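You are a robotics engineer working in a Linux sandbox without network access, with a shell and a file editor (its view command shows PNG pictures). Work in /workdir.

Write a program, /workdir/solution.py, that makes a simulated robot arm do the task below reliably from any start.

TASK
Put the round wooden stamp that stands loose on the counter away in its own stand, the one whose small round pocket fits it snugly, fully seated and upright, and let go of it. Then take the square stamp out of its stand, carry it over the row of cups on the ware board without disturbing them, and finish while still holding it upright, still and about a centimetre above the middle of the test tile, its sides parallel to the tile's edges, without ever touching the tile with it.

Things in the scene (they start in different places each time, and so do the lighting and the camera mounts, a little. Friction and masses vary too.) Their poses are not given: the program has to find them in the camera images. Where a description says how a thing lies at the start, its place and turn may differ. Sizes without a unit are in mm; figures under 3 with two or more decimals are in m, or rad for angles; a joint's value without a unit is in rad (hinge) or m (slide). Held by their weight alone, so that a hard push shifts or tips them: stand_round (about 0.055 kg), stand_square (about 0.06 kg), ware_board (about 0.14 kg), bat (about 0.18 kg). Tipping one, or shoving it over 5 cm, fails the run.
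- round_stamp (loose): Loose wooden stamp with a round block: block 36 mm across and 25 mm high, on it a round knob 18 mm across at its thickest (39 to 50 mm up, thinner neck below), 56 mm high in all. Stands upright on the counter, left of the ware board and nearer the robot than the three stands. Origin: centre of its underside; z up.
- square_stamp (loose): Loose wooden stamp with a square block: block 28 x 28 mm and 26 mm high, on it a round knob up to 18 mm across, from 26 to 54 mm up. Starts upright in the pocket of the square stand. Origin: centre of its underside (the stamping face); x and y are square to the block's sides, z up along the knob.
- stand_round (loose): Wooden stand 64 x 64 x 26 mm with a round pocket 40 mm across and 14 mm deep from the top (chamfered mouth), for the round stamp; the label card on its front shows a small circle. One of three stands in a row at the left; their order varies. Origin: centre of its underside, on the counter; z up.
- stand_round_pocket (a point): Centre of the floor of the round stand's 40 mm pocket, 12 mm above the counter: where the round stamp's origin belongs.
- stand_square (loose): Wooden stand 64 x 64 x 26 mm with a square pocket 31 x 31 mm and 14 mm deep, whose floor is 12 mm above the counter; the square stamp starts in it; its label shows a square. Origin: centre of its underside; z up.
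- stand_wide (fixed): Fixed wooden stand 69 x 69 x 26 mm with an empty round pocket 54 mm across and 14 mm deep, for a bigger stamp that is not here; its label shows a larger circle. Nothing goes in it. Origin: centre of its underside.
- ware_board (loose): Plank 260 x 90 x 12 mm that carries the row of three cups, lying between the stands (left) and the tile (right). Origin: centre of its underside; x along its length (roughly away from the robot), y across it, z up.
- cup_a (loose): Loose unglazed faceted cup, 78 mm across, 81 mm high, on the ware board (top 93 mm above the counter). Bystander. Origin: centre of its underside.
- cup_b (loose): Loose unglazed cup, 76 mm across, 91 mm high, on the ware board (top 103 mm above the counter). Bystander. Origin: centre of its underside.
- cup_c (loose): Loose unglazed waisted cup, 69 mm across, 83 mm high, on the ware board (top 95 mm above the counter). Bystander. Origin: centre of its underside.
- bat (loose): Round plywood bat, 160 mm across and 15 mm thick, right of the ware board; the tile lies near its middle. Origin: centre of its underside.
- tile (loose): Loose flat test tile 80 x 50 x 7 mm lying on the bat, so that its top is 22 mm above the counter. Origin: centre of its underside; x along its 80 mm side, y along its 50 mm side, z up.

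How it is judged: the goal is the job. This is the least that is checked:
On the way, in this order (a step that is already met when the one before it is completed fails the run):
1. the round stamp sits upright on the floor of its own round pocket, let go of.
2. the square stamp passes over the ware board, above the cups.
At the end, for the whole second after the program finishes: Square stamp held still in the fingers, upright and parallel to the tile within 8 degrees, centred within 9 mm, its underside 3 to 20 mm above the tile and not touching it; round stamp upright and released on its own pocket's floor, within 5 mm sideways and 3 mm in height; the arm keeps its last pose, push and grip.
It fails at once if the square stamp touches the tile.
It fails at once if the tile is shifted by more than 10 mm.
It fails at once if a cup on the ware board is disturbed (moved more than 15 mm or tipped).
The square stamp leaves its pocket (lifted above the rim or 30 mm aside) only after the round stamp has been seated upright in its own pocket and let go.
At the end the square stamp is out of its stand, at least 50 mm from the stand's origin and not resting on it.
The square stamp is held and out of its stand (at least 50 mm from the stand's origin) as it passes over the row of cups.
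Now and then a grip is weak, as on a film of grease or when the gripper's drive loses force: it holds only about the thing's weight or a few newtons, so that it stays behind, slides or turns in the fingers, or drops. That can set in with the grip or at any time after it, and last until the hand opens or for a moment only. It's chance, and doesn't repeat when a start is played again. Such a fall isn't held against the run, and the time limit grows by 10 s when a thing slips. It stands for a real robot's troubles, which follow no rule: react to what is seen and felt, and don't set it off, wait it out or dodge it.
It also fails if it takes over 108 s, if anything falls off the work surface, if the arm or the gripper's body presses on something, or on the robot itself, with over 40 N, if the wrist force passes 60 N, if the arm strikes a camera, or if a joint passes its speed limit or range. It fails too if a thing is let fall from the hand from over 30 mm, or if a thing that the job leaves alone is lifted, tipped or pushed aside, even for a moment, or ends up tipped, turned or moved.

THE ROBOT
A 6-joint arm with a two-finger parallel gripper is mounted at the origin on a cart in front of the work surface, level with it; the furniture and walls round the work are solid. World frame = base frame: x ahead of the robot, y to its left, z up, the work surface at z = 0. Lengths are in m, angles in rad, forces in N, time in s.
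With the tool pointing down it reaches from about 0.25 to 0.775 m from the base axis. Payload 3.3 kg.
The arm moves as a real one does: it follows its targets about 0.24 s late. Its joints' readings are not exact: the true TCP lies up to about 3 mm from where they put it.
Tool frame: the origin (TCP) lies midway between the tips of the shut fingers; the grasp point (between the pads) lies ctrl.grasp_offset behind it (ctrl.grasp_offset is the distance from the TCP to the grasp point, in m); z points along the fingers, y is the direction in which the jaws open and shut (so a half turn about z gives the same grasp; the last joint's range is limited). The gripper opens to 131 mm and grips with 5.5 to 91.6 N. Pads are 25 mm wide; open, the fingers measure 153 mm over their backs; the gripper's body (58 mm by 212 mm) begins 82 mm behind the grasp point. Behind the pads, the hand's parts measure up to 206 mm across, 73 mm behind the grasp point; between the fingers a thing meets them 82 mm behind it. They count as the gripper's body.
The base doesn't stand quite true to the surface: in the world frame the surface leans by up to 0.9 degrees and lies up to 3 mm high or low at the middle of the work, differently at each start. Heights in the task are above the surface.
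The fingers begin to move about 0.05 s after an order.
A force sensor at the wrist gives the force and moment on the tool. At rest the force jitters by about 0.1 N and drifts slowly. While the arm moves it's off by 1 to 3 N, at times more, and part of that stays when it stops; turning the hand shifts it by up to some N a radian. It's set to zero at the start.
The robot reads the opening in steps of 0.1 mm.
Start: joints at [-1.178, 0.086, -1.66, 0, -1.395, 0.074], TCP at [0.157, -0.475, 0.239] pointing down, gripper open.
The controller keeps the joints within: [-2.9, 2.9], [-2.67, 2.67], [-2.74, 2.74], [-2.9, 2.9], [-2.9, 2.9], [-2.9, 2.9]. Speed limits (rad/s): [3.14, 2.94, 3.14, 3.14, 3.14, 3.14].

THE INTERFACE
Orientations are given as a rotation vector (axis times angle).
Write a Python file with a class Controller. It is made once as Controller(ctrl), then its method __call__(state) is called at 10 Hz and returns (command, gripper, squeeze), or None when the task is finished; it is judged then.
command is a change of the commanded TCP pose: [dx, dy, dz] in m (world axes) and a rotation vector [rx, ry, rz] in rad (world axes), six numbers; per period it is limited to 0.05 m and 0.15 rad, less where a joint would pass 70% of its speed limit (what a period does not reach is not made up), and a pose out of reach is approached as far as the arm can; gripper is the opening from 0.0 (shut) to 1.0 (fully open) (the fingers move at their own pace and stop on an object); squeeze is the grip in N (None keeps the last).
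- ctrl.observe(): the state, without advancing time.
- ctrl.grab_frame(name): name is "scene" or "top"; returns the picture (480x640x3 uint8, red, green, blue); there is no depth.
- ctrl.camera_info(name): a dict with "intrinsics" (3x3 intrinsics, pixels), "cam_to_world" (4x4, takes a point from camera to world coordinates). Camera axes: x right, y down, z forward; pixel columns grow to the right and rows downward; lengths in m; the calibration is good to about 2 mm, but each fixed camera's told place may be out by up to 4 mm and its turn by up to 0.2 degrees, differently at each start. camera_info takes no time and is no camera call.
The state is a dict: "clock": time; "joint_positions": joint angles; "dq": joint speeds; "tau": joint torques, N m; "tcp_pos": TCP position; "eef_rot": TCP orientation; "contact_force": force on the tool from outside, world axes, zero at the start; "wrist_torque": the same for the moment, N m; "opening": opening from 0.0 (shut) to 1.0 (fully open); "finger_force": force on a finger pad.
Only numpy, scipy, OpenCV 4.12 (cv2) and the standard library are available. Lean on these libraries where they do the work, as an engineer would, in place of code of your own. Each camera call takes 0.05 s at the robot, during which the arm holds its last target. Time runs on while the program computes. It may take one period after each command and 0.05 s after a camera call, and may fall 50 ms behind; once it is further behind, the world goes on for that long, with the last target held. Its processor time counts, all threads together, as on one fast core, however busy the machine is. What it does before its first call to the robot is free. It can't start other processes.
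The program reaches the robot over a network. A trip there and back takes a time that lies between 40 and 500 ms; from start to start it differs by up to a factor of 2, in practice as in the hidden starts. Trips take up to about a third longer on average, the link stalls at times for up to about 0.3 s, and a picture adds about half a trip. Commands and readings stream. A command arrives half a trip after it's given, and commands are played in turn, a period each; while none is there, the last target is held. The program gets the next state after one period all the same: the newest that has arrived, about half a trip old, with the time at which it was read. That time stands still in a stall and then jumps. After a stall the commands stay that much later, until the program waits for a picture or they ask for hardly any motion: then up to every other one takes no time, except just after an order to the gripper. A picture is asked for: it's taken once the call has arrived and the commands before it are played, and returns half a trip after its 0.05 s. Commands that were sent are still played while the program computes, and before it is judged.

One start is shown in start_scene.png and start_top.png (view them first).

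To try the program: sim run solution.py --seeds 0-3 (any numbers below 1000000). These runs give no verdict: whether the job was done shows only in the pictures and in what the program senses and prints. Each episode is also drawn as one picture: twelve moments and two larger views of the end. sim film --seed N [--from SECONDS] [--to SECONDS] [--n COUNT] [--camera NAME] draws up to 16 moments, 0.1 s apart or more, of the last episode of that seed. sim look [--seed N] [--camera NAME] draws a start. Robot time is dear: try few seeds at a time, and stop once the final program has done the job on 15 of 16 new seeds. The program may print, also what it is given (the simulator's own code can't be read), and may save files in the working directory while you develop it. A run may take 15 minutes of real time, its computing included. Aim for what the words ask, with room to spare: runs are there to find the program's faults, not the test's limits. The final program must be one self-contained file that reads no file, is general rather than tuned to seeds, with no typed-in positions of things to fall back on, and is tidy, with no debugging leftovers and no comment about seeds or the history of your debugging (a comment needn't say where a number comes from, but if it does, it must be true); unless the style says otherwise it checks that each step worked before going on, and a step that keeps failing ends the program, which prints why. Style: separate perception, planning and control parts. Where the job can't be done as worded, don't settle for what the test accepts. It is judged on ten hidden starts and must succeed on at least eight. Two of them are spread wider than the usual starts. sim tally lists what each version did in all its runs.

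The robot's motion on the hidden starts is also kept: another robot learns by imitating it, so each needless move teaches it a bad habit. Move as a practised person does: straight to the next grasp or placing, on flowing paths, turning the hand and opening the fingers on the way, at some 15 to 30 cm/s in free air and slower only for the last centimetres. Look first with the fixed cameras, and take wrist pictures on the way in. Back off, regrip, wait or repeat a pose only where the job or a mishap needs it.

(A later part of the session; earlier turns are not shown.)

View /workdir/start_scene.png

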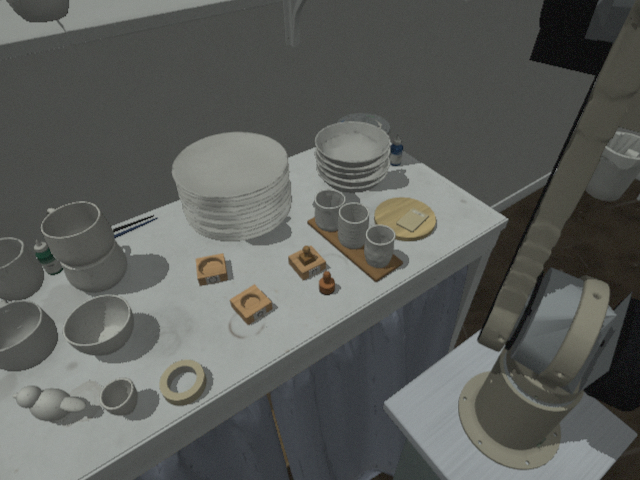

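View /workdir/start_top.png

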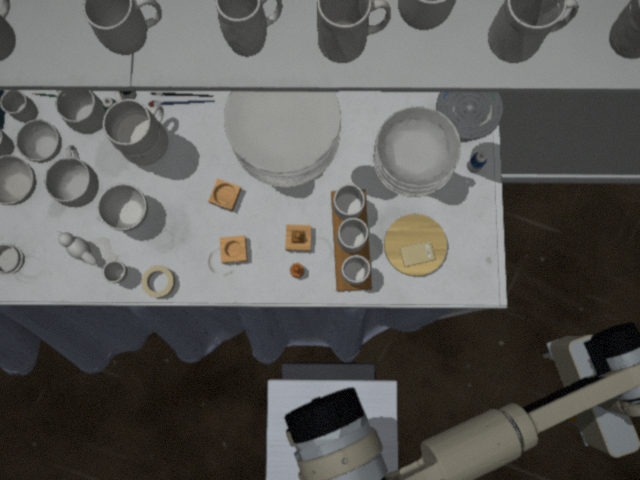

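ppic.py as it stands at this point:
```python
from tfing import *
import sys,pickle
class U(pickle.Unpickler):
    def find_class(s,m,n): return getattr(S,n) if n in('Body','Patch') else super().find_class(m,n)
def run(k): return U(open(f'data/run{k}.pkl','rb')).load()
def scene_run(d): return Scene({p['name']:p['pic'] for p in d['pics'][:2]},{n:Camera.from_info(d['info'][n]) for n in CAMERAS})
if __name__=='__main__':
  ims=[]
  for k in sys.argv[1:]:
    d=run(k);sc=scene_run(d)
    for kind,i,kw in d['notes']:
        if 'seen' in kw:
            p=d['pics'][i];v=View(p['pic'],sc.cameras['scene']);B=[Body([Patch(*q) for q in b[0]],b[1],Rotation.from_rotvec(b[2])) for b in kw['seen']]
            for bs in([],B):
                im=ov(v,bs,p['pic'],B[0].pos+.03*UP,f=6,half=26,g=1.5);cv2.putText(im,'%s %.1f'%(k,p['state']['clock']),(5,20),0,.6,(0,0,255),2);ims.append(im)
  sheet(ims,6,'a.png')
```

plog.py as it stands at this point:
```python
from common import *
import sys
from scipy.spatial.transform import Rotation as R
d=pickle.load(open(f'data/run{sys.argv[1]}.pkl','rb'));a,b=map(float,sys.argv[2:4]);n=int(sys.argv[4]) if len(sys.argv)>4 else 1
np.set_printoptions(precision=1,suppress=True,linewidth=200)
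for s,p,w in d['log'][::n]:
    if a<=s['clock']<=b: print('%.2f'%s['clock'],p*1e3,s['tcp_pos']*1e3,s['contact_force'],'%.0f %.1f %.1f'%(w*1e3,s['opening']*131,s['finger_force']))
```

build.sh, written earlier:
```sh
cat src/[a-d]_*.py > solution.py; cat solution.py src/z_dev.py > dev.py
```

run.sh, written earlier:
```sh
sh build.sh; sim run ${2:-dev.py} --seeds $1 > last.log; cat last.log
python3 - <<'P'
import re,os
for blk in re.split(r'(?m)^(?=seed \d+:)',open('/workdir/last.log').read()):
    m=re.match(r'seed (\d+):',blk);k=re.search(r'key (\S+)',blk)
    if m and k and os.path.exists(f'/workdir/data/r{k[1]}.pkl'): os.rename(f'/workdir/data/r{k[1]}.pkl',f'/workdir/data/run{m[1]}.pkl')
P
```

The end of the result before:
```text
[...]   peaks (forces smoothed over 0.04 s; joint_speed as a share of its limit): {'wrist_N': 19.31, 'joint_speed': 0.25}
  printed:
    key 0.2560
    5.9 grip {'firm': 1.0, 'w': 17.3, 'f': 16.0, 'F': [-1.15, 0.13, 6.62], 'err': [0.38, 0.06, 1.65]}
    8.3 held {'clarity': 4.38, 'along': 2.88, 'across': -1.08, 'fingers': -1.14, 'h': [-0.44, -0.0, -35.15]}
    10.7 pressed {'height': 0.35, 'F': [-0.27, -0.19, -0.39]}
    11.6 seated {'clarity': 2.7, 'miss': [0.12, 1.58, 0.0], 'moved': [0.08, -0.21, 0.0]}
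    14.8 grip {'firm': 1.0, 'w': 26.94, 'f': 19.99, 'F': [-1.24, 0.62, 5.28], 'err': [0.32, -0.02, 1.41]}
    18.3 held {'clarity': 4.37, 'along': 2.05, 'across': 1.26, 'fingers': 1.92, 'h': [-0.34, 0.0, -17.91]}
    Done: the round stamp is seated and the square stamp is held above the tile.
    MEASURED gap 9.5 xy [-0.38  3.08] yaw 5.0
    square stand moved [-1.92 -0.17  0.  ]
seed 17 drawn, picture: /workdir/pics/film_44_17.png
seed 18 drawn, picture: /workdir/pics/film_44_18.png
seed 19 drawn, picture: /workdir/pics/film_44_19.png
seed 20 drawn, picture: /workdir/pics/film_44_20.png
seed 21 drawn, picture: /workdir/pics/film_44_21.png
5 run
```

```bash
cd /workdir; python3 ppic.py 20; python3 plog.py 20 8.3 15.5 ; python3 plog.py 20 44.2 51 2; python3 - <<'E'
from ppic import *
d=run(20);sc=scene_run(d);print(S.COST,S.RES[15:].reshape(2,6,2)*.25,S.RES[:15],sc.plane,{n:(b.pos*1e3,round(np.degrees(b.yaw))) for n,b in sc.things.items()})
ims=[]
for p in d['pics'][:2]:
    v=sc.view(p['pic'],p['name'],.25)
    ims+=[ov(v,[sc[n]],p['pic'],sc[n].pos+.015*UP,f=7,half=30,g=1.3) for n in(*STANDS,'round_stamp')]
sheet(ims,4,'b.png')
E
```

View /workdir/pics/a.png

View /workdir/pics/b.png

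```text
8.66 [503.3 257.5  68.9] [503.8 255.8  71.3] [-0.6 -0.4 -0.6] 0 17.9 10.0
8.76 [503.  258.4  67.5] [503.8 255.8  71.2] [-0.7 -0.7 -0.4] 0 17.9 10.0
8.86 [502.7 259.4  66.2] [503.8 255.9  71.2] [-0.7 -0.6 -0.5] 0 17.9 10.0
8.96 [502.3 260.3  64.8] [503.8 255.9  71.2] [-0.7 -0.5 -0.6] 0 17.9 10.0
9.05 [502.1 261.1  63.4] [503.8 255.9  71.2] [-0.6 -0.6 -0.6] 0 17.9 10.0
9.16 [501.9 261.6  61.8] [503.8 255.9  71.1] [-0.6 -0.8 -0.4] 0 17.9 10.0
9.26 [501.9 261.6  60.1] [503.8 256.2  70.9] [-0.7 -0.6 -0.8] 0 17.9 10.0
9.34 [501.9 261.6  58.4] [503.8 256.6  70.5] [-0.7 -0.5 -0.4] 0 17.9 10.0
9.44 [501.9 261.6  56.8] [503.8 257.4  69.7] [-0.6 -0.6 -0.4] 0 17.9 10.0
9.56 [501.9 261.6  55.1] [503.7 258.5  68.5] [-0.3 -0.7 -0.2] 0 17.9 10.0
9.66 [501.9 261.6  53.4] [503.7 259.6  67.4] [-0.9 -0.7 -0.6] 0 17.9 10.0
9.76 [501.9 261.6  51.7] [503.7 260.6  66.3] [-0.8 -0.6 -0.2] 0 17.9 10.0
9.86 [501.9 261.6  50.1] [503.8 261.5  65.2] [-0.5 -0.6 -0.2] 0 17.9 10.0
9.95 [501.9 261.6  48.4] [503.4 261.8  63.7] [-0.3 -0.5 -0.6] 0 17.9 10.0
10.06 [501.9 261.6  46.7] [502.7 261.6  61.4] [-0.6 -0.7 -0.5] 0 17.9 10.0
10.16 [501.9 261.6  45.3] [502.3 261.5  59.4] [-1.2 -0.6 -1.1] 0 17.9 10.0
10.26 [501.9 261.6  44.5] [502.2 261.4  57.7] [-0.4 -0.6 -0.6] 0 17.9 10.0
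10.36 [501.9 261.6  44.5] [502.2 261.4  56.2] [-0.7 -2.6  6.3] 0 17.9 10.0
10.45 [502.5 261.4  55.6] [502.5 261.4  55.6] [-2.2 -5.7 15.3] 0 18.0 10.0
10.56 [502.7 261.6  58.1] [502.9 261.   55. ] [-3.5 -9.6 21.1] 0 18.0 10.0
10.66 [503.1 261.9  62.8] [503.5 261.   53.5] [-0.8 -6.9 15.1] 0 18.4 10.0
10.75 [503.5 262.3  67.4] [503.5 261.1  51.6] [-0.9 -7.2 15.1] 0 18.9 10.0
10.85 [503.7 262.5  70. ] [503.3 261.   49.9] [-1.8 -7.6 16.6] 0 19.4 10.5
10.96 [503.7 262.5  70. ] [503.3 260.9  48.7] [-1.9 -9.  19. ] 0 19.9 11.4
11.05 [503.7 262.5  70. ] [503.3 260.9  48.3] [-2.3 -9.3 20.4] 0 20.1 12.1
11.16 [503.7 262.5  70. ] [503.2 260.9  48.3] [-1.1 -7.9 18.2] 0 20.0 11.8
11.26 [503.4 262.4  69.2] [502.5 260.6  49.3] [0.7 0.4 2.1] 0 19.9 10.1
12.20 [503.1 262.1  67.9] [503.6 262.4  70.2] [-0.7 -0.5 -0.6] 0 19.4 9.8
12.30 [502.6 261.8  66.3] [503.6 262.4  70.3] [-0.7 -0.7 -0.7] 0 19.4 9.8
12.40 [502.2 261.5  64.8] [503.7 262.4  70.3] [-0.7 -0.6 -0.6] 0 19.4 9.8
12.50 [501.9 261.3  63.2] [503.7 262.4  70.4] [-0.7 -0.5 -0.7] 0 19.4 9.8
12.60 [501.8 261.2  61.6] [503.7 262.4  70.4] [-0.7 -0.5 -0.6] 0 19.4 9.8
12.69 [501.7 261.2  60. ] [503.7 262.4  70.4] [-0.7 -0.7 -0.5] 0 19.4 9.8
12.80 [501.7 261.2  58.3] [503.7 262.4  70.4] [-0.7 -0.6 -0.7] 0 19.4 9.8
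12.89 [501.7 261.2  56.7] [503.7 262.4  70.4] [-0.6 -0.6 -0.6] 0 19.4 9.8
13.00 [501.7 261.2  55.1] [503.7 262.4  70.3] [-0.8 -0.6 -0.3] 0 19.4 9.8
13.10 [501.7 261.2  53.5] [504.  262.6  69.3] [-0.9 -0.1 -0.2] 0 19.4 9.8
13.20 [501.7 261.2  51.8] [503.1 262.1  67.5] [-1.1 -0.7 -0.8] 0 19.4 9.8
13.30 [501.7 261.2  50.2] [502.7 261.8  66.2] [-0.5 -0.5 -0.3] 0 19.4 9.8
13.40 [501.7 261.2  48.6] [502.6 261.7  64.4] [-0.9 -0.6 -0.5] 0 19.4 9.8
13.50 [501.7 261.2  46.9] [502.2 261.5  61.9] [-0.6 -0.8 -0.3] 0 19.4 9.8
13.60 [501.7 261.2  45.6] [501.9 261.3  59.6] [-0.8 -0.4 -0.3] 0 19.4 9.8
13.70 [501.7 261.2  44.8] [501.8 261.2  57.6] [-0.5 -0.4 -0.6] 0 19.4 9.8
13.80 [501.7 261.2  44.8] [501.7 261.2  55.8] [-0.4 -0.7 -0.6] 0 19.4 9.8
13.90 [501.7 261.2  44.8] [501.7 261.2  54.2] [-0.7 -0.7 -0.8] 0 19.4 9.8
13.99 [501.7 261.2  44.8] [501.7 261.2  52.6] [-0.3 -0.5 -0.7] 0 19.4 9.8
14.10 [501.7 261.2  44.8] [501.8 261.2  50.9] [-0.1 -1.4  1.4] 0 19.4 9.9
14.20 [502.  261.3  49.9] [502.  261.3  49.9] [-0.1 -5.5  9.8] 0 19.6 10.2
14.28 [502.  261.3  49.9] [502.3 261.4  49.3] [-1.  -6.1 13.4] 40 19.7 10.6
14.40 [502.  261.3  49.9] [502.5 261.6  48.6] [-1.  -7.9 18.2] 40 19.9 11.3
14.50 [502.  261.3  49.9] [502.6 261.6  48.2] [-1.5 -9.2 20.8] 40 20.0 12.1
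14.59 [502.  261.3  52.5] [502.6 261.6  48.1] [-1.7 -9.7 21.7] 40 20.1 12.4
44.54 [503.7 262.8  67. ] [504.5 262.1  71.2] [-0.5 -0.9 -0.7] 0 17.4 10.0
44.74 [503.2 263.1  63.8] [504.5 262.2  71.2] [-0.7 -0.7 -0.6] 0 17.4 10.0
44.94 [503.1 263.1  60.5] [504.5 262.2  71.2] [-0.8 -0.6 -0.6] 0 17.4 10.0
45.14 [503.1 263.1  57.2] [505.  262.7  70.6] [-0.5 -0.7 -0.4] 0 17.4 10.0
45.35 [503.1 263.1  54. ] [505.8 263.8  69.2] [-0.6 -0.4 -0.4] 0 17.4 10.0
45.55 [503.1 263.1  50.7] [504.2 263.2  65.1] [-0.6 -0.9 -0.7] 0 17.4 10.0
45.73 [503.1 263.1  47.4] [503.5 263.   61.7] [-0.5 -0.3 -0.9] 0 17.4 10.0
45.95 [503.1 263.1  45.2] [504.  263.5  59.2] [-2.6  1.2 13.2] 0 17.4 10.0
46.15 [504.5 264.1  60.7] [504.9 265.   57.9] [-5.1  4.5 20.8] 0 17.6 10.0
46.35 [504.8 264.   68.7] [505.6 265.6  55.2] [-4.1  4.3 21.1] 0 17.6 10.0
46.55 [504.9 264.   70.7] [506.2 265.9  52.3] [-2.1  4.6 22.2] 0 17.7 10.0
46.74 [504.9 264.   70.7] [506.2 265.9  51.3] [-0.8  5.4 21.3] 0 17.6 10.0
47.79 [504.5 263.8  68.5] [504.6 264.2  71. ] [-0.5 -0.4 -0.6] 0 17.6 10.0
47.99 [504.  263.6  65.2] [504.8 263.9  71.1] [-0.6 -0.4 -0.6] 0 17.6 10.0
48.19 [503.4 263.3  61.9] [504.9 263.9  71.1] [-0.7 -0.6 -0.7] 0 17.6 10.0
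48.39 [503.1 263.1  58.6] [504.9 263.9  71.1] [-0.6 -0.6 -0.7] 0 17.6 10.0
48.58 [503.1 263.1  55.2] [504.9 263.9  71.1] [-1.  -0.7 -0.4] 0 17.6 10.0
48.79 [503.1 263.1  51.9] [505.5 264.3  69.1] [-0.6 -0.8 -0.6] 0 17.6 10.0
48.99 [503.1 263.1  48.5] [503.9 263.3  63.6] [-1.1 -0.9 -0.7] 0 17.6 10.0
49.19 [503.1 263.1  45.2] [503.3 263.   59.5] [-0.4 -0.4 -1. ] 0 17.6 10.0
49.39 [503.1 263.1  42.1] [503.3 262.8  55.9] [-0.4 -0.5 -0.8] 0 17.6 10.0
49.58 [503.1 263.1  41.2] [503.3 262.7  52.7] [-0.4 -1.1 -0.6] 0 17.6 10.0
49.77 [504.  263.2  51.2] [504.  263.2  51.2] [-4.9  2.3 18.8] 0 17.7 10.0
[[0.19 0.21 0.27]
 [0.2  0.21 0.31]
 [0.19 0.23 0.2 ]] [[[-0.05  0.08]
  [ 0.08  0.12]
  [ 0.01 -0.12]
  [-0.2  -0.19]
  [ 0.01  0.01]
  [ 0.13  0.11]]

 [[-0.   -0.1 ]
  [-0.11 -0.09]
  [ 0.06  0.14]
  [ 0.24  0.06]
  [-0.01 -0.  ]
  [-0.18  0.02]]] [-0.02  0.31  0.34  0.36 -0.09 -0.53  0.02 -0.31 -0.58  0.25  0.44  0.45  0.24  0.55 -0.92] [ 0.   -0.01 -0.  ] {'stand_round': (array([501.36, 255.49,  -1.03]), 0), 'stand_wide': (array([517.1 , 366.77,  -1.78]), 1), 'stand_square': (array([635.35, 322.37,  -0.93]), -5), 'round_stamp': (array([436.34, 113.1 ,  -0.28]), 0), 'bat': (array([ 530.1 , -321.84,    3.33]), 0), 'tile': (array([ 540.27, -334.15,   18.46]), -3), 'square_stamp': (array([635.35, 322.37,  11.07]), -5)}
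```

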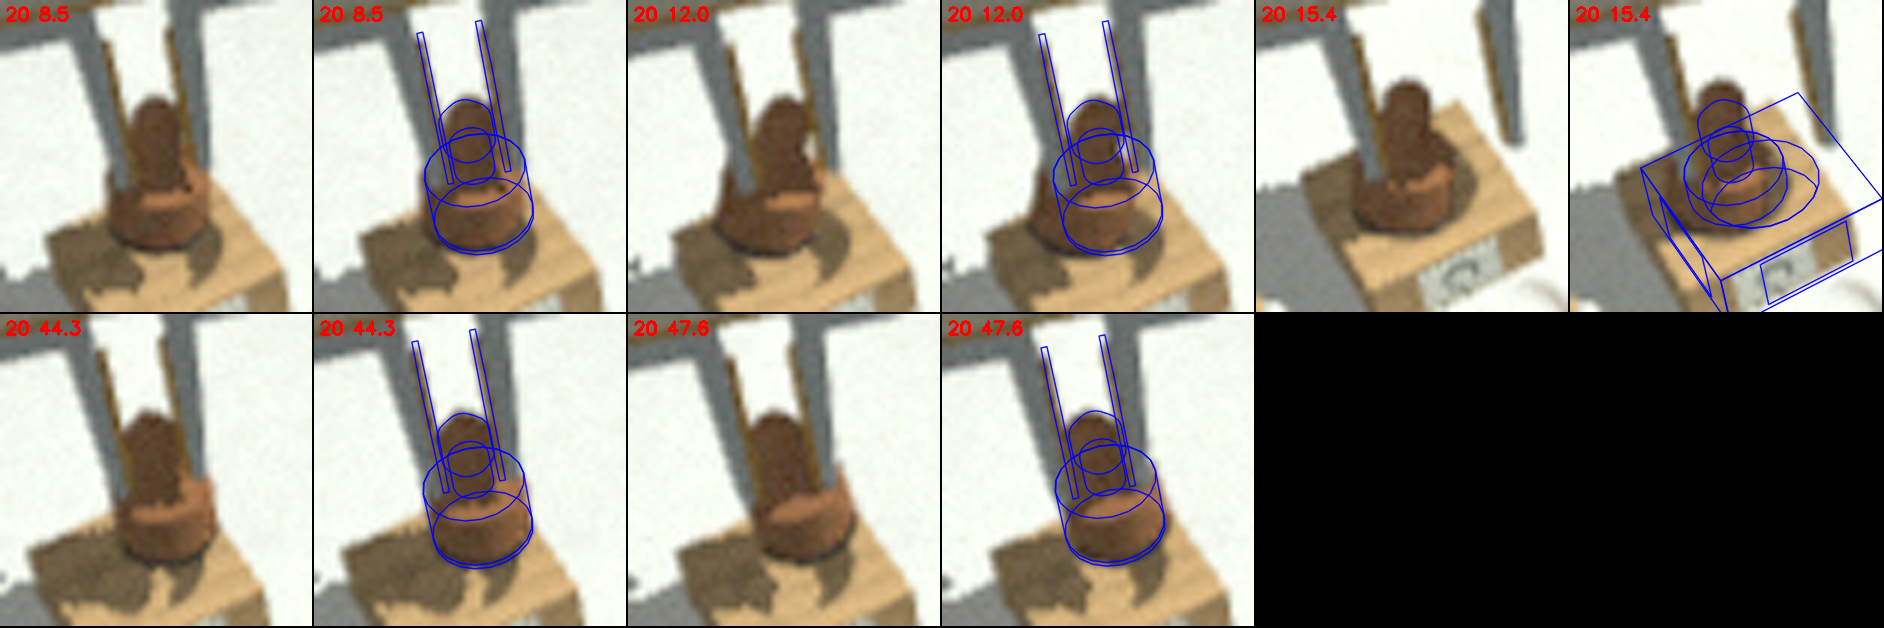

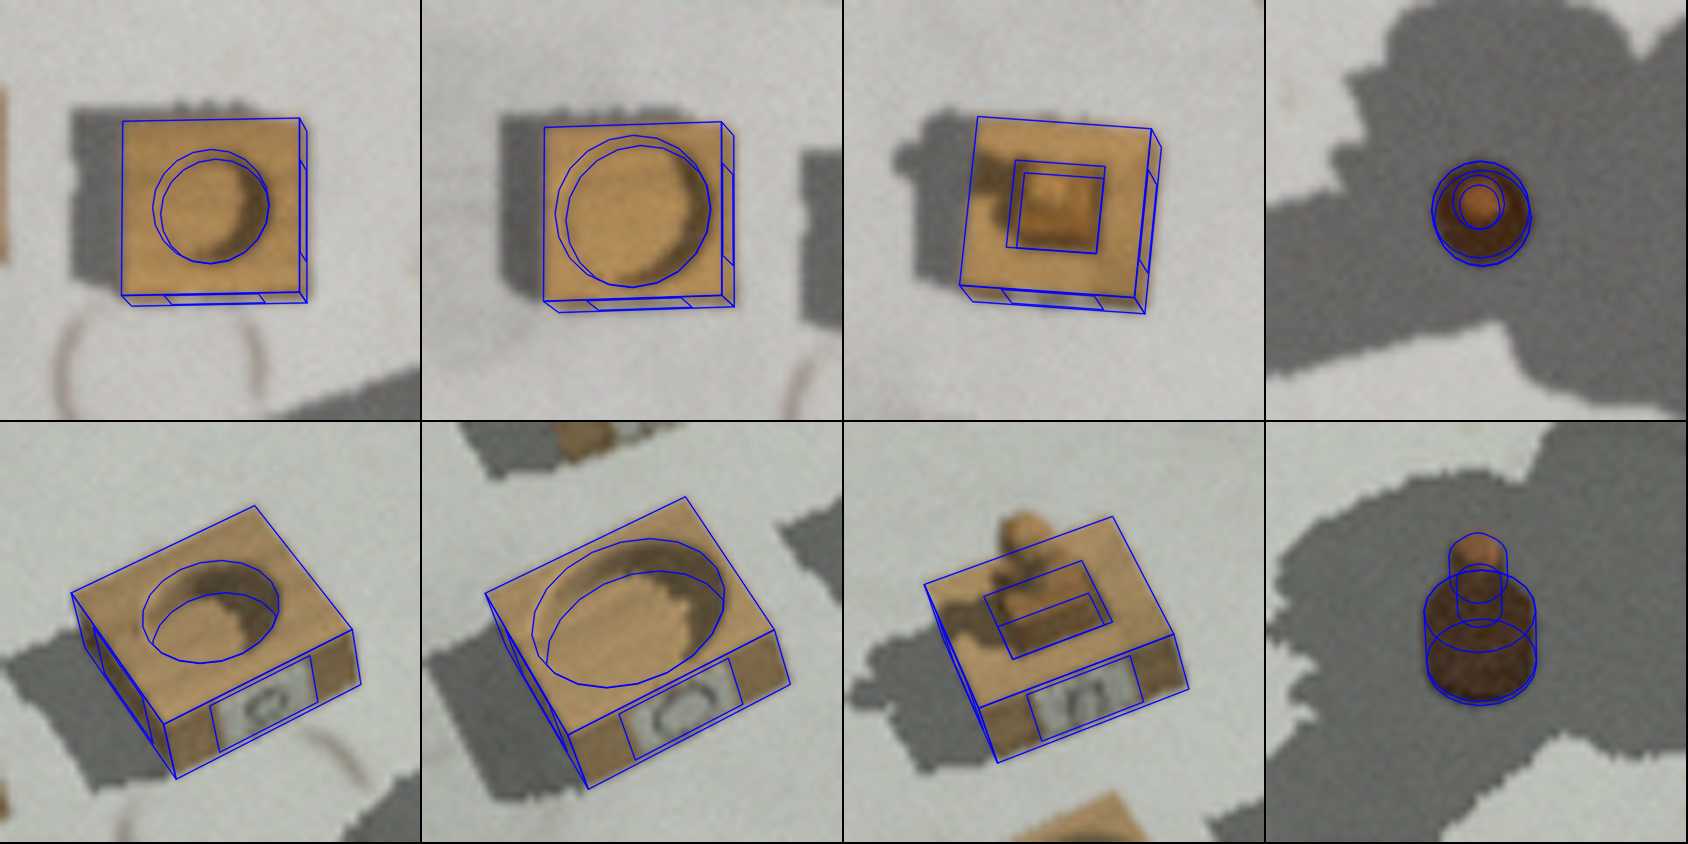

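```bash
cd /workdir && cat build.sh run.sh && cat src/a_head.py src/b_perc.py
```

```bash
cd /workdir && cat src/c_plan.py
```

```bash
cd /workdir && cat src/d_ctrl.py src/z_dev.py src/x_meas.py
```

```text
cat src/[a-d]_*.py > solution.py; cat solution.py src/z_dev.py > dev.py
cat solution.py src/y_sab.py src/z_dev.py > sab.py
cat solution.py src/x_meas.py src/z_dev.py > meas.py
sh build.sh; sim run ${2:-dev.py} --seeds $1 > last.log; cat last.log
python3 - <<'P'
import re,os
for blk in re.split(r'(?m)^(?=seed \d+:)',open('/workdir/last.log').read()):
    m=re.match(r'seed (\d+):',blk);k=re.search(r'key (\S+)',blk)
    if m and k and os.path.exists(f'/workdir/data/r{k[1]}.pkl'): os.rename(f'/workdir/data/r{k[1]}.pkl',f'/workdir/data/run{m[1]}.pkl')
P
"""Put the round stamp away, then hold the square stamp just above the test tile.

Perception fits drawn models of the things to the two fixed cameras' pictures,
planning makes rounded, speed-limited paths, and control plays them while it
watches the grip and the wrist force.  Lengths are in m, angles in rad.
"""
from dataclasses import dataclass, replace

import cv2
import numpy as np
from scipy.optimize import least_squares, linear_sum_assignment
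from scipy.spatial.transform import Rotation

cv2.setNumThreads(1)

UP = np.array([0.0, 0.0, 1.0])

STAND_TOP = 0.026
POCKET_FLOOR = 0.012
BAT_TOP = 0.015
TILE_TOP = 0.022
CUP_TOP = 0.103


class Failure(Exception):
    """A step that cannot be completed; the message says why."""


def turn(yaw):
    return Rotation.from_rotvec([0.0, 0.0, yaw])


def pitched(yaw, pitch):
    return Rotation.from_euler("ZY", [yaw, pitch])


def heading(vector):
    return np.arctan2(vector[1], vector[0])


def wrap(angle, period):
    return (angle + period / 2) % period - period / 2


# ----------------------------------------------------------------------------
# Perception: shapes
# ----------------------------------------------------------------------------

@dataclass
class Patch:
    """A convex piece of a thing's picture, taken to be of one colour."""
    points: np.ndarray
    normal: np.ndarray = None       # if given, drawn only when it faces the camera
    window: np.ndarray = None       # if given, seen only through this outline


def circle(radius, z, count=20):
    angle = np.arange(count) * 2 * np.pi / count
    return np.c_[radius * np.cos(angle), radius * np.sin(angle), np.full(count, z)]


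def rectangle(length, width, z):
    return np.array([[sx * length / 2, sy * width / 2, z]
                     for sx, sy in ((1, 1), (-1, 1), (-1, -1), (1, -1))])


def lathe(*profile):
    """The outline of a convex turned part, from (radius, height) pairs."""
    return Patch(np.vstack([circle(r, z) for r, z in profile]))


def cylinder(radius, bottom, top):
    return [lathe((radius, bottom), (radius, top)),
            Patch(circle(radius, bottom), -UP), Patch(circle(radius, top), UP)]


def box(length, width, bottom, top):
    low, high = rectangle(length, width, bottom), rectangle(length, width, top)
    sides = [Patch(np.array([low[i - 1], low[i], high[i], high[i - 1]]),
                   (low[i - 1] + low[i]) * [1, 1, 0]) for i in range(4)]
    return sides + [Patch(low, -UP), Patch(high, UP)]


def stand(mouth, floor):
    """A block with a pocket, and room for a label card on whichever side has it."""
    card = np.array([[0.032, y, z] for y, z in
                     ((-0.017, 0.002), (0.017, 0.002), (0.017, 0.024), (-0.017, 0.024))])
    cards = [Patch(turn(a).apply(card), turn(a).apply([1, 0, 0]))
             for a in np.arange(4) * np.pi / 2]
    return box(0.064, 0.064, 0, STAND_TOP) + cards + [Patch(mouth), Patch(floor, window=mouth)]


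def round_stamp(sunk=0.0):
    rubber = [] if sunk else [lathe((0.0176, 0.0), (0.0176, 0.002))]
    return rubber + cylinder(0.0176, max(sunk, 0.002), 0.025) + [
        lathe((0.007, 0.025), (0.007, 0.039)),
        lathe((0.007, 0.036), (0.009, 0.039), (0.009, 0.050), (0.005, 0.055), (0.001, 0.056))]


def square_stamp(sunk=0.0):
    return box(0.028, 0.028, sunk, 0.026) + [
        lathe((0.008, 0.026), (0.006, 0.039)),
        lathe((0.006, 0.038), (0.009, 0.043), (0.009, 0.047), (0.006, 0.052), (0.001, 0.054))]


def moved(shape, offset):
    return [replace(patch, points=patch.points + offset) for patch in shape]


def hand_parts(opening, eye):
    """The pads, and the hand's far and near parts as seen from `eye`, in the hand's frame.

    That frame has its origin at the TCP, z up along the fingers and y along the jaws.
    """
    def slab(side, inner, tip, root, length):
        section = ((inner, 0), (tip, 0), (root, length), (inner, length))
        return Patch(np.array([[x, side * (opening / 2 + y), z]
                               for x in (-0.0115, 0.0115) for y, z in section]))

    near = 1 if eye[1] > 0 else -1
    pads = {side: slab(side, 0.0, 0.002, 0.002, 0.051) for side in (-1, 1)}

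    def finger(side):
        parts = [slab(side, 0.002, 0.006, 0.013, 0.090), pads[side]]
        return parts if side * eye[1] < opening / 2 else parts[::-1]

    housing = Patch(np.vstack([rectangle(0.058, 0.212, z) for z in (0.0935, 0.160)]))
    return list(pads.values()), finger(-near), finger(near) + [housing]


SUNK = STAND_TOP - POCKET_FLOOR
SHAPES = {
    "round_stamp": round_stamp(),
    "square_stamp": square_stamp(),
    "stand_round": stand(circle(0.021, STAND_TOP), circle(0.020, POCKET_FLOOR)),
    "stand_wide": stand(circle(0.028, STAND_TOP), circle(0.027, POCKET_FLOOR)),
    "stand_square": stand(rectangle(0.033, 0.033, STAND_TOP), rectangle(0.031, 0.031, POCKET_FLOOR)),
    "board": box(0.260, 0.090, 0, 0.012),
    "bat": [Patch(np.vstack([circle(0.08, 0, 48), circle(0.08, BAT_TOP, 48)])),
            Patch(circle(0.08, BAT_TOP, 48))],
    "tile": box(0.080, 0.050, 0, TILE_TOP - BAT_TOP) + [
        Patch(rectangle(0.012, 0.036, TILE_TOP - BAT_TOP) + [x, 0, 0]) for x in (-0.029, 0.029)],
}
SEATED = {"round_stamp": round_stamp(SUNK), "square_stamp": square_stamp(SUNK)}
LOADED_STAND = SHAPES["stand_square"] + moved(SEATED["square_stamp"], POCKET_FLOOR * UP)
STAMP_SHAPE = {"round_stamp": round_stamp, "square_stamp": square_stamp}
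BLOCK_WIDTH = {"round_stamp": 0.036, "square_stamp": 0.028}
OWN_STAND = {"round_stamp": "stand_round", "square_stamp": "stand_square"}
STANDS = {"stand_round": SHAPES["stand_round"], "stand_wide": SHAPES["stand_wide"],
          "stand_square": LOADED_STAND}


@dataclass
class Body:
    """A shape at a pose."""
    shape: list
    pos: np.ndarray
    rot: Rotation = Rotation.identity()
    plain: bool = False             # if set, all its patches are taken to share one colour

    @property
    def yaw(self):
        return heading(self.rot.apply([1, 0, 0]))

    @property
    def axis(self):
        return self.rot.apply(UP)

    @property
    def tilt(self):
        """The angle from upright, or 0 where that is too small to matter."""
        angle = np.arccos(np.clip(self.axis[2], -1, 1))
        return angle if angle > 0.2 else 0.0

    @property
    def pitch(self):
        """The lean about the body's own y axis."""
        return -np.arcsin(np.clip(self.rot.apply([1, 0, 0])[2], -1, 1))

    def point(self, local):
        return self.pos + self.rot.apply(local)

    def shifted(self, step):
        """The body after a step: a shift, then a rotation vector about its origin."""
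        return replace(self, pos=self.pos + step[:3], rot=Rotation.from_rotvec(step[3:]) * self.rot)


# ----------------------------------------------------------------------------
# Perception: cameras and model fitting
# ----------------------------------------------------------------------------

CAMERAS = ("top", "scene")


@dataclass
class Camera:
    intrinsics: np.ndarray
    axes: np.ndarray
    pos: np.ndarray

    @classmethod
    def from_info(cls, info):
        pose = np.asarray(info["cam_to_world"])
        return cls(np.asarray(info["intrinsics"]), pose[:3, :3], pose[:3, 3])

    def corrected(self, step):
        axes = Rotation.from_rotvec(step[3:]).as_matrix() @ self.axes
        return Camera(self.intrinsics, axes, self.pos + step[:3])

    def project(self, points):
        scaled = (points - self.pos) @ self.axes @ self.intrinsics.T
        return scaled[..., :2] / scaled[..., 2:]

    def across(self, point):
        """The level direction across the line of sight to a point, and that along it."""
        sight = turn(heading(point - self.pos))
        return sight.apply([0, 1, 0]), sight.apply([1, 0, 0])

    def at_height(self, pixel, z):
        ray = self.axes @ np.linalg.solve(self.intrinsics, [*pixel, 1.0])
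        return self.pos + ray * (z - self.pos[2]) / ray[2]


def warmth(colour):
    """Red over blue, whatever the light: 0 on the counter, 0.3 to 0.6 on wood."""
    return (colour[..., 0] - colour[..., 2]) / (colour[..., 0] + colour[..., 2] + 0.1)


def features(colour, shade):
    """Warmth and brightness, scaled to the misfit that each usually leaves."""
    brightness = np.log(np.maximum(colour.sum(-1), 0) + 0.2)
    return np.stack([warmth(np.maximum(colour, 0)) / 0.05, brightness / shade], -1)


SLIDE = np.eye(6)[[0, 1]] * 0.001
SLIDE_AND_TURN = np.vstack([SLIDE, np.eye(6)[5] * 0.04])
FREE = np.diag([0.001] * 3 + [0.05] * 3)


class View:
    """One picture, balanced so that the counter is white, and its camera."""

    FINE = 4            # drawing is this many times finer than the picture
    BLUR = 0.75         # the pictures' blur, in pixels

    def __init__(self, picture, camera, shade=0.25, canvas=None):
        """`shade` is the usual misfit in log brightness; `canvas` marks background that is wood."""
        self.camera, self.shade = camera, shade
        self.canvas = np.zeros(picture.shape[:2], np.uint8) if canvas is None else canvas
        picture = picture.astype(np.float32)
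        grid = np.mgrid[0.42:0.62:40j, -0.3:0.4:120j, 0:0:1j].reshape(3, -1).T
        u, v = np.clip(camera.project(grid), 0, [639, 479]).astype(int).T
        samples = picture[v, u]
        bright = samples[samples[:, 2] >= np.median(samples[:, 2])]
        self.colour = picture / np.median(bright, axis=0)
        warm = warmth(self.colour[v, u])
        self.wood = np.median(warm[warm > 0.6 * np.percentile(warm, 96)])

    def _outlines(self, body):
        """The pixel outlines of a body's patches, None for those not seen."""
        matrix = body.rot.as_matrix()
        eye = (self.camera.pos - body.pos) @ matrix

        def outline(points):
            pixels = self.camera.project(points @ matrix.T + body.pos)
            return cv2.convexHull(pixels.astype(np.float32))

        outlines = []
        for patch in body.shape:
            if patch.normal is not None and (eye - patch.points[0]) @ patch.normal <= 0:
                outlines.append(None)
            elif patch.window is None:
                outlines.append(outline(patch.points))
            else:
                outlines.append(cv2.intersectConvexConvex(outline(patch.points),
                                                          outline(patch.window))[1])
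        return outlines

    def _draw(self, bodies, corner, size):
        """A fine picture of patch numbers, later patches over earlier; 0 and 1 are background."""
        labels = cv2.resize(self.canvas[corner[1]:corner[1] + size[1], corner[0]:corner[0] + size[0]],
                            None, fx=self.FINE, fy=self.FINE, interpolation=cv2.INTER_NEAREST)
        first = 2
        for body in bodies:
            for i, outline in enumerate(self._outlines(body)):
                if outline is not None:
                    fine = (outline - corner + 0.5) * self.FINE - 0.5
                    cv2.fillConvexPoly(labels, np.rint(fine * 16).astype(np.int32),
                                       first + (0 if body.plain else i), shift=4)
            first += len(body.shape)
        return labels

    def _paint(self, labels, palette, blur):
        table = np.zeros((256, 1, 3), np.float32)
        table[:len(palette), 0] = palette
        fine = cv2.LUT(cv2.merge([labels] * 3), table)
        coarse = cv2.resize(fine, None, fx=1 / self.FINE, fy=1 / self.FINE,
                            interpolation=cv2.INTER_AREA)
        return cv2.GaussianBlur(coarse, (0, 0), blur)

    def _shares(self, labels, count, blur):
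        """For each pixel, how much of it each patch covers."""
        rows, columns = np.indices(labels.shape, sparse=True)
        height, width = labels.shape[0] // self.FINE, labels.shape[1] // self.FINE
        cell = (rows // self.FINE * width + columns // self.FINE) * count + labels
        shares = np.bincount(cell.ravel(), minlength=height * width * count)
        shares = shares.reshape(height, width, count).astype(np.float32) / self.FINE ** 2
        return cv2.GaussianBlur(shares, (0, 0), blur)

    def _frame(self, body, margin):
        """The corner and size of the piece of picture round a body, and its mask there."""
        points = np.vstack([outline for outline in self._outlines(body) if outline is not None])
        corner = np.clip(np.floor(points.min(axis=(0, 1))).astype(int) - margin, 0, [630, 470])
        end = np.clip(np.ceil(points.max(axis=(0, 1))).astype(int) + margin + 1, corner + 9, [640, 480])
        mask = self._draw([body], corner, end - corner)[2::self.FINE, 2::self.FINE] > 1
        return corner, end - corner, mask.astype(np.uint8)

    def compare(self, body, steps, compose, extra_blur, region=None):
        """The weighted misfit near a body, its slopes along the steps, and its mean cost.

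        `compose` gives all the bodies to draw, back to front, for a pose of this one.
        Each patch takes whichever colour fits the picture best.  If another body is
        given as `region`, the comparison is made near that one instead.
        """
        corner, size, mask = self._frame(region or body, 6)
        near = cv2.dilate(mask, np.ones((3, 3)), iterations=3 + int(extra_blur)) > 0
        if not near.any():
            raise Failure("a thing is out of a camera's view")
        seen = self.colour[corner[1]:corner[1] + size[1], corner[0]:corner[0] + size[0]]
        if extra_blur:
            seen = cv2.GaussianBlur(seen, (0, 0), extra_blur)
        seen, blur = seen[near], np.hypot(self.BLUR, extra_blur)

        bodies = compose(body)
        count = 2 + sum(len(part.shape) for part in bodies)
        shares = self._shares(self._draw(bodies, corner, size), count, blur)[near]
        target = features(seen, self.shade)
        weight = np.ones_like(target)
        for _ in range(2):
            weighted = shares.T * weight.prod(axis=1)
            palette = np.linalg.solve(weighted @ shares + 0.03 * np.eye(count),
                                      weighted @ seen + 0.03 * seen.mean(axis=0))
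            misfit = target - features(shares @ palette, self.shade)
            weight = 1 / (1 + (misfit / 1.5) ** 2)

        def predict(step):
            labels = self._draw(compose(body.shifted(step)), corner, size)
            return features(self._paint(labels, palette, blur)[near], self.shade)

        root = np.sqrt(weight)
        slopes = [((predict(step) - predict(-step)) / 2 * root).ravel() for step in steps]
< truncated lines 362-548 >
...(body.pos)) < 45),
                  key=distance, reverse=True)
    behind = [other for other in near if distance(other) > distance(body)]
    return lambda pose: behind + [pose] + near[len(behind):]


def fit_layout(view, things, blurs):
    """Each thing as this one view sees it, at its nominal height."""
    fitted = {}
    for name, body in things.items():
        steps = SLIDE if name in ("round_stamp", "bat") else SLIDE_AND_TURN
        if name == "bat":
            shot, rounds = (view, lambda bat: [bat, things["tile"]]), blurs[:1]
        elif name == "tile":
            shot, rounds = (view, lambda tile: [fitted["bat"], tile]), blurs
        else:
            shot, rounds = (view, among(view, body, things.values())), blurs
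        fitted[name], _ = fit(body, steps, [shot], rounds)
    return fitted


def name_stands(views, layouts):
    """Give each stand the name and the model that fit it best in both views."""
    def misfit(view, layout, slot, shape):
        compose = among(view, layout[slot], layout.values())
        return view.compare(replace(layout[slot], shape=shape), [], compose, 0)[2]

    cost = np.array([[sum(misfit(view, layout, slot, shape) for view, layout in zip(views, layouts))
                      for slot in STANDS] for shape in STANDS.values()])
    global COST; COST=cost
    slots = [list(STANDS)[i] for i in linear_sum_assignment(cost)[1]]
    return [{**layout, **{name: replace(layout[slot], shape=STANDS[name])
                          for name, slot in zip(STANDS, slots)}} for layout in layouts]


def reconcile(views, layouts):
    """Solve for the cameras' errors, the counter's lean and the things' places together."""
    names = list(layouts[0])
    heights = np.array([layouts[0][name].pos[2] for name in names])
    middle = np.mean([body.pos[:2] for body in layouts[0].values()], axis=0)
    pixels = [view.camera.project(np.array([layout[name].pos for name in names]))
              for view, layout in zip(views, layouts)]
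    spread = np.r_[[0.002] * 3, [0.0017] * 3, [0.002] * 3, [0.0017] * 3, 0.002, 0.008, 0.008]

    def unpack(x):
        errors = x[:15] * spread
        cameras = [view.camera.corrected(errors[6 * i:6 * i + 6]) for i, view in enumerate(views)]
        plane = np.r_[errors[13:15], errors[12] - errors[13:15] @ middle]
        xy = x[15:].reshape(-1, 2)
        return cameras, plane, np.c_[xy, heights + xy @ plane[:2] + plane[2]]

    def residuals(x):
        cameras, _, points = unpack(x)
        misses = [(camera.project(points) - seen).ravel() / 0.25
                  for camera, seen in zip(cameras, pixels)]
        return np.concatenate([x[:15], *misses])

    start = np.r_[np.zeros(15), np.ravel([layouts[0][name].pos[:2] for name in names])]
    solution = least_squares(residuals, start, method="lm", max_nfev=150)
    cameras, plane, points = unpack(solution.x)
    things = {}
    for name, point in zip(names, points):
        first, second = (layout[name].yaw for layout in layouts)
        yaw = first + wrap(second - first, np.pi / 2) / 2
        things[name] = Body(layouts[0][name].shape, point, turn(yaw))
    global RES; RES=solution.fun
    return cameras, plane, things


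class Scene:
    """What is known of the things on the counter, in the cameras' common frame."""

    def __init__(self, pictures, cameras):
        views = [View(pictures[name], cameras[name]) for name in CAMERAS]
        from_top, self.board = rough_layout(views[0])
        from_side = {name: views[1].snap(body) for name, body in from_top.items() if name != "tile"}
        shift = from_side["bat"].pos - from_top["bat"].pos
        from_side["tile"] = replace(from_top["tile"], pos=from_top["tile"].pos + shift)
        layouts = [fit_layout(view, layout, (1.5, 0.8, 0))
                   for view, layout in zip(views, (from_top, from_side))]
        layouts = [fit_layout(view, layout, (0, 0))
                   for view, layout in zip(views, name_stands(views, layouts))]
        cameras, self.plane, self.things = reconcile(views, layouts)
        self.cameras = dict(zip(CAMERAS, cameras))
        self.first_top = views[0].colour
        for view in views:
            view.mark_wood(self.board)
        self.canvases = {name: view.canvas for name, view in zip(CAMERAS, views)}
        self.stack = find_stack(views[1], self.board)
        holder = self.things["stand_square"]
        holder.shape = SHAPES["stand_square"]
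        self.things["square_stamp"] = self.seated("square_stamp")

    def __getitem__(self, name):
        return self.things[name]

    def view(self, picture, camera, shade):
        return View(picture, self.cameras[camera], shade, self.canvases[camera])

    def counter(self, point):
        """The height of the counter under a point."""
        return point[:2] @ self.plane[:2] + self.plane[2]

    def seated(self, stamp):
        """A stamp as it would stand in its own pocket."""
        holder = self[OWN_STAND[stamp]]
        return Body(SEATED[stamp], holder.pos + POCKET_FLOOR * UP, holder.rot)

    def support(self, point):
        """The height of what a stamp would rest on at a point."""
        for name, radius in (("stand_round", 0.008), ("stand_wide", 0.014), ("stand_square", 0.006)):
            offset = self[name].rot.inv().apply(point - self[name].pos)[:2]
            if np.abs(offset).max() < 0.032:
                sunk = np.linalg.norm(offset) < radius
                return self[name].pos[2] + (POCKET_FLOOR if sunk else STAND_TOP)
        on_bat = np.linalg.norm((point - self["bat"].pos)[:2]) < 0.080
        return self.counter(point) + (BAT_TOP if on_bat else 0.0)

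    def rim(self, point):
        """The height of what surrounds a stamp at a point."""
        if any(np.linalg.norm((point - self[name].pos)[:2]) < 0.050 for name in STANDS):
            return self.counter(point) + STAND_TOP
        on_bat = np.linalg.norm((point - self["bat"].pos)[:2]) < 0.100
        return self.counter(point) + (TILE_TOP if on_bat else 0.0)

    def backdrop(self, view, point, without):
        """The things near a point in the picture, in drawing order."""
        camera = view.camera
        near = [body for name, body in self.things.items() if name not in without and
                np.linalg.norm(camera.project(body.pos) - camera.project(point)) < 60]
        return sorted(near, key=lambda body: (body.pos[2] > self.counter(body.pos) + 0.006,
                                              -np.linalg.norm(body.pos - camera.pos)))

    def _with_hand(self, view, name, point, hand, opening):
        """A function that lists the things near a point, a hand, and any stamp in its fingers."""
        backdrop = self.backdrop(view, point, [name])
        _, far, near = hand_parts(opening, hand.rot.inv().apply(view.camera.pos - hand.pos))
        return lambda hand, *stamps: (backdrop + [replace(hand, shape=far), *stamps,
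                                                  replace(hand, shape=near)])

    def sight(self, view, name, stamp, hand, opening, slides):
        """Fit the fingers and the stamp between them in one view, trying several heights.

        One view gives no depth, so the stamp is then fitted at the best of those heights,
        and the hand only across the line of sight.  Returns both, and how much better
        the picture is explained with the stamp than without.
        """
        compose = self._with_hand(view, name, stamp.pos, hand, opening)
        sideways = np.r_[view.camera.across(hand.pos)[0], 0, 0, 0][None] * 0.001

        def with_stamp(pose):
            return compose(hand, pose)

        def with_hand(pose):
            return compose(pose, stamp)

        told = hand.pos
        hand, _ = fit(replace(hand, shape=hand_parts(opening, UP)[0]), sideways,
                      [(view, with_hand)], (2, 1.5, 1))
        if not stamp.shape is SEATED[name]:
            stamp = replace(stamp, pos=stamp.pos + hand.pos - told)
        region = replace(stamp, shape=cylinder(0.022, -max(slides), 0.056 - min(slides)))
        stamp = min((replace(stamp, pos=stamp.pos - slide * UP) for slide in slides),
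                    key=lambda pose: view.compare(pose, [], with_stamp, 1, region)[2])
        stamp, _ = fit(stamp, SLIDE, [(view, with_stamp)], (1.2, 1))
        hand, _ = fit(hand, sideways, [(view, with_hand)], (0, 0))
        stamp, cost = fit(stamp, SLIDE, [(view, with_stamp)], (0.7, 0, 0))
        return stamp, hand, view.compare(stamp, [], lambda _: compose(hand), 0)[2] / cost

    def has_turned(self, view, name, stamp, hand, opening):
        """Whether a held stamp fits plainly better when turned about the jaws' axis."""
        compose = self._with_hand(view, name, stamp.pos, hand, opening)
        shot = (view, lambda pose: compose(hand, pose))
        pivot = stamp.point(0.021 * UP)
        region = Body(cylinder(0.030, -0.028, 0.035), pivot)

        def cost(angle):
            spin = Rotation.from_rotvec(hand.rot.apply([0, angle, 0]))
            pose = Body(stamp.shape, pivot + spin.apply(stamp.pos - pivot), spin * stamp.rot, True)
            pose, _ = fit(pose, SLIDE, [shot], (0.7, 0))
            return view.compare(pose, [], shot[1], 0, region)[2]

        return min(map(cost, (-1.5, -0.9, -0.4, 0.4, 0.9, 1.5))) < 0.85 * cost(0.0)

    def refit_stand(self, view, name, *before):
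        """Follow a loose stand that may have been nudged."""
        behind = self.backdrop(view, self[name].pos, [name, *OWN_STAND])
        self.things[name], _ = fit(self[name], SLIDE_AND_TURN,
                                   [(view, lambda pose: [*behind, pose, *before])], (1, 0, 0))

    def confirm(self, view, name, hand, opening):
        """Whether one view plainly shows a stamp standing about where it was left."""
        place = self[name].point(0.022 * UP)
        compose = self._with_hand(view, name, place, hand, opening)
        trial = Trial(self, name, place, [(view, lambda *stamps: compose(hand, *stamps))])
        standing = trial.settled(trial.standing(self[name].yaw), (2, 1.5, 1, 0, 0))[0]
        fallen = trial.settled(trial.fallen(), (2, 1))[0]
        fallen, = trial.settled([fallen], (0.7, 0))
        cost = trial.cost(standing)
        print('confirm',trial.cost(fallen)/cost,trial.cost()/cost,(standing.pos-self[name].pos)*1e3,np.degrees(standing.yaw-self[name].yaw))
        if (trial.cost(fallen) < 0.95 * cost or trial.cost() < 1.3 * cost or
                np.linalg.norm(standing.pos - self[name].pos) > 0.008):
            return False
        self.things[name] = replace(standing, plain=False)
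        return True

    def changes(self, view, name):
        """Places where the top view shows wood that was not there at first, largest first."""
        change = cv2.GaussianBlur(np.abs(view.colour - self.first_top).max(axis=2), (0, 0), 1.0)
        plan = Plan(view, 0.020)
        new = (plan.resample(change) > 0.15) & (plan.warmth > 0.6 * view.wood)
        new &= plan.brightness > 0.1
        blobs = plan.blobs(cv2.morphologyEx(new.astype(np.uint8), cv2.MORPH_OPEN, np.ones((4, 4))))
        other, = (self[stamp] for stamp in OWN_STAND if stamp != name)
        blobs = [blob for blob in blobs if blob.length < 0.09 and
                 np.linalg.norm((blob.centre - other.pos)[:2]) > 0.025]
        return [blob.centre for blob in sorted(blobs, key=lambda blob: -blob.mask.sum())]

    def search(self, views, name):
        """Find a stamp that has gone astray, however it lies, with the arm out of the way."""
        found = []
        for place in self.changes(views[0], name)[:2] + [self[name].point(0.022 * UP)]:
            found.append(self._best_pose(views, name, place))
            if found[-1][0] > 2.5:
                break
        clarity, stamp = max(found, key=lambda pair: pair[0])
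        print('search',[(round(c,2),b.pos,np.degrees(b.tilt)) for c,b in found])
        if clarity < 1.25:
            raise Failure(f"the {name} is lost from sight")
        if not stamp.tilt:
            stamp.rot = turn(stamp.yaw)
            if abs(stamp.pos[2] - self.support(stamp.pos)) < 0.006:
                stamp.pos[2] = self.support(stamp.pos)
        self.things[name] = stamp

    def _best_pose(self, views, name, place):
        """How clearly the stamp shows near a place, and its best-fitting pose there."""
        def composer(view):
            backdrop = self.backdrop(view, place, [name])
            return lambda *stamps: backdrop + list(stamps)

        trial = Trial(self, name, place, [(view, composer(view)) for view in views])
        likely = trial.settled(trial.standing(0.0) + trial.fallen(), (2, 1))[:3]
        likely = [replace(pose, plain=False) for pose in likely]
        best = trial.settled(likely, (1.5, 1, 0.7, 0, 0, 0), FREE)[0]
        return trial.cost() / trial.cost(best), best


class Trial:
    """Compares ways in which a stamp could rest near a place, all on the same pixels."""

    def __init__(self, scene, name, place, shots):
        self.scene, self.name, self.place = scene, name, place
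        self.floor = scene.support(place)
        self.region = Body(cylinder(0.036, 0, 0.052), np.r_[place[:2], self.floor])
        self.shots = [(view, lambda *stamps, compose=compose: compose(*map(self._showing, stamps)))
                      for view, compose in shots]

    def _showing(self, stamp):
        """The stamp without the part of it that a pocket hides."""
        in_pocket = any(np.linalg.norm((stamp.pos - self.scene[name].pos)[:2]) < 0.014
                        for name in STANDS)
        hidden = min(self.scene.rim(stamp.pos) - stamp.pos[2], SUNK)
        if in_pocket and stamp.tilt < 0.6 and hidden > 0.003:
            return replace(stamp, shape=STAMP_SHAPE[self.name](hidden))
        return stamp

    def _guess(self, yaw, tilt, height):
        rot = pitched(yaw, tilt)
        middle = np.r_[self.place[:2], self.floor + height]
        return Body(SHAPES[self.name], middle - rot.apply(0.022 * UP), rot, True)

    def standing(self, yaw):
        return [self._guess(yaw + extra, 0, 0.022) for extra in (0, np.pi / 4)]

    def fallen(self):
        """On its side, or where there is a stand, also leaning on that."""
        yaws = np.arange(8) * np.pi / 4
        poses = [self._guess(yaw, np.pi / 2, BLOCK_WIDTH[self.name] / 2) for yaw in yaws]
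        if self.scene.rim(self.place) > self.scene.counter(self.place) + TILE_TOP:
            poses += [self._guess(yaw, 0.5, 0.026) for yaw in yaws]
        return poses

    def cost(self, *stamps):
        """The misfit with a stamp at a pose, or with none."""
        return sum(view.compare(self.region, [], lambda _: compose(*stamps), 0)[2]
                   for view, compose in self.shots)

    def settled(self, poses, blurs, steps=SLIDE_AND_TURN):
        """The poses after fitting, best first."""
        return sorted((fit(pose, steps, self.shots, blurs)[0] for pose in poses), key=self.cost)
```

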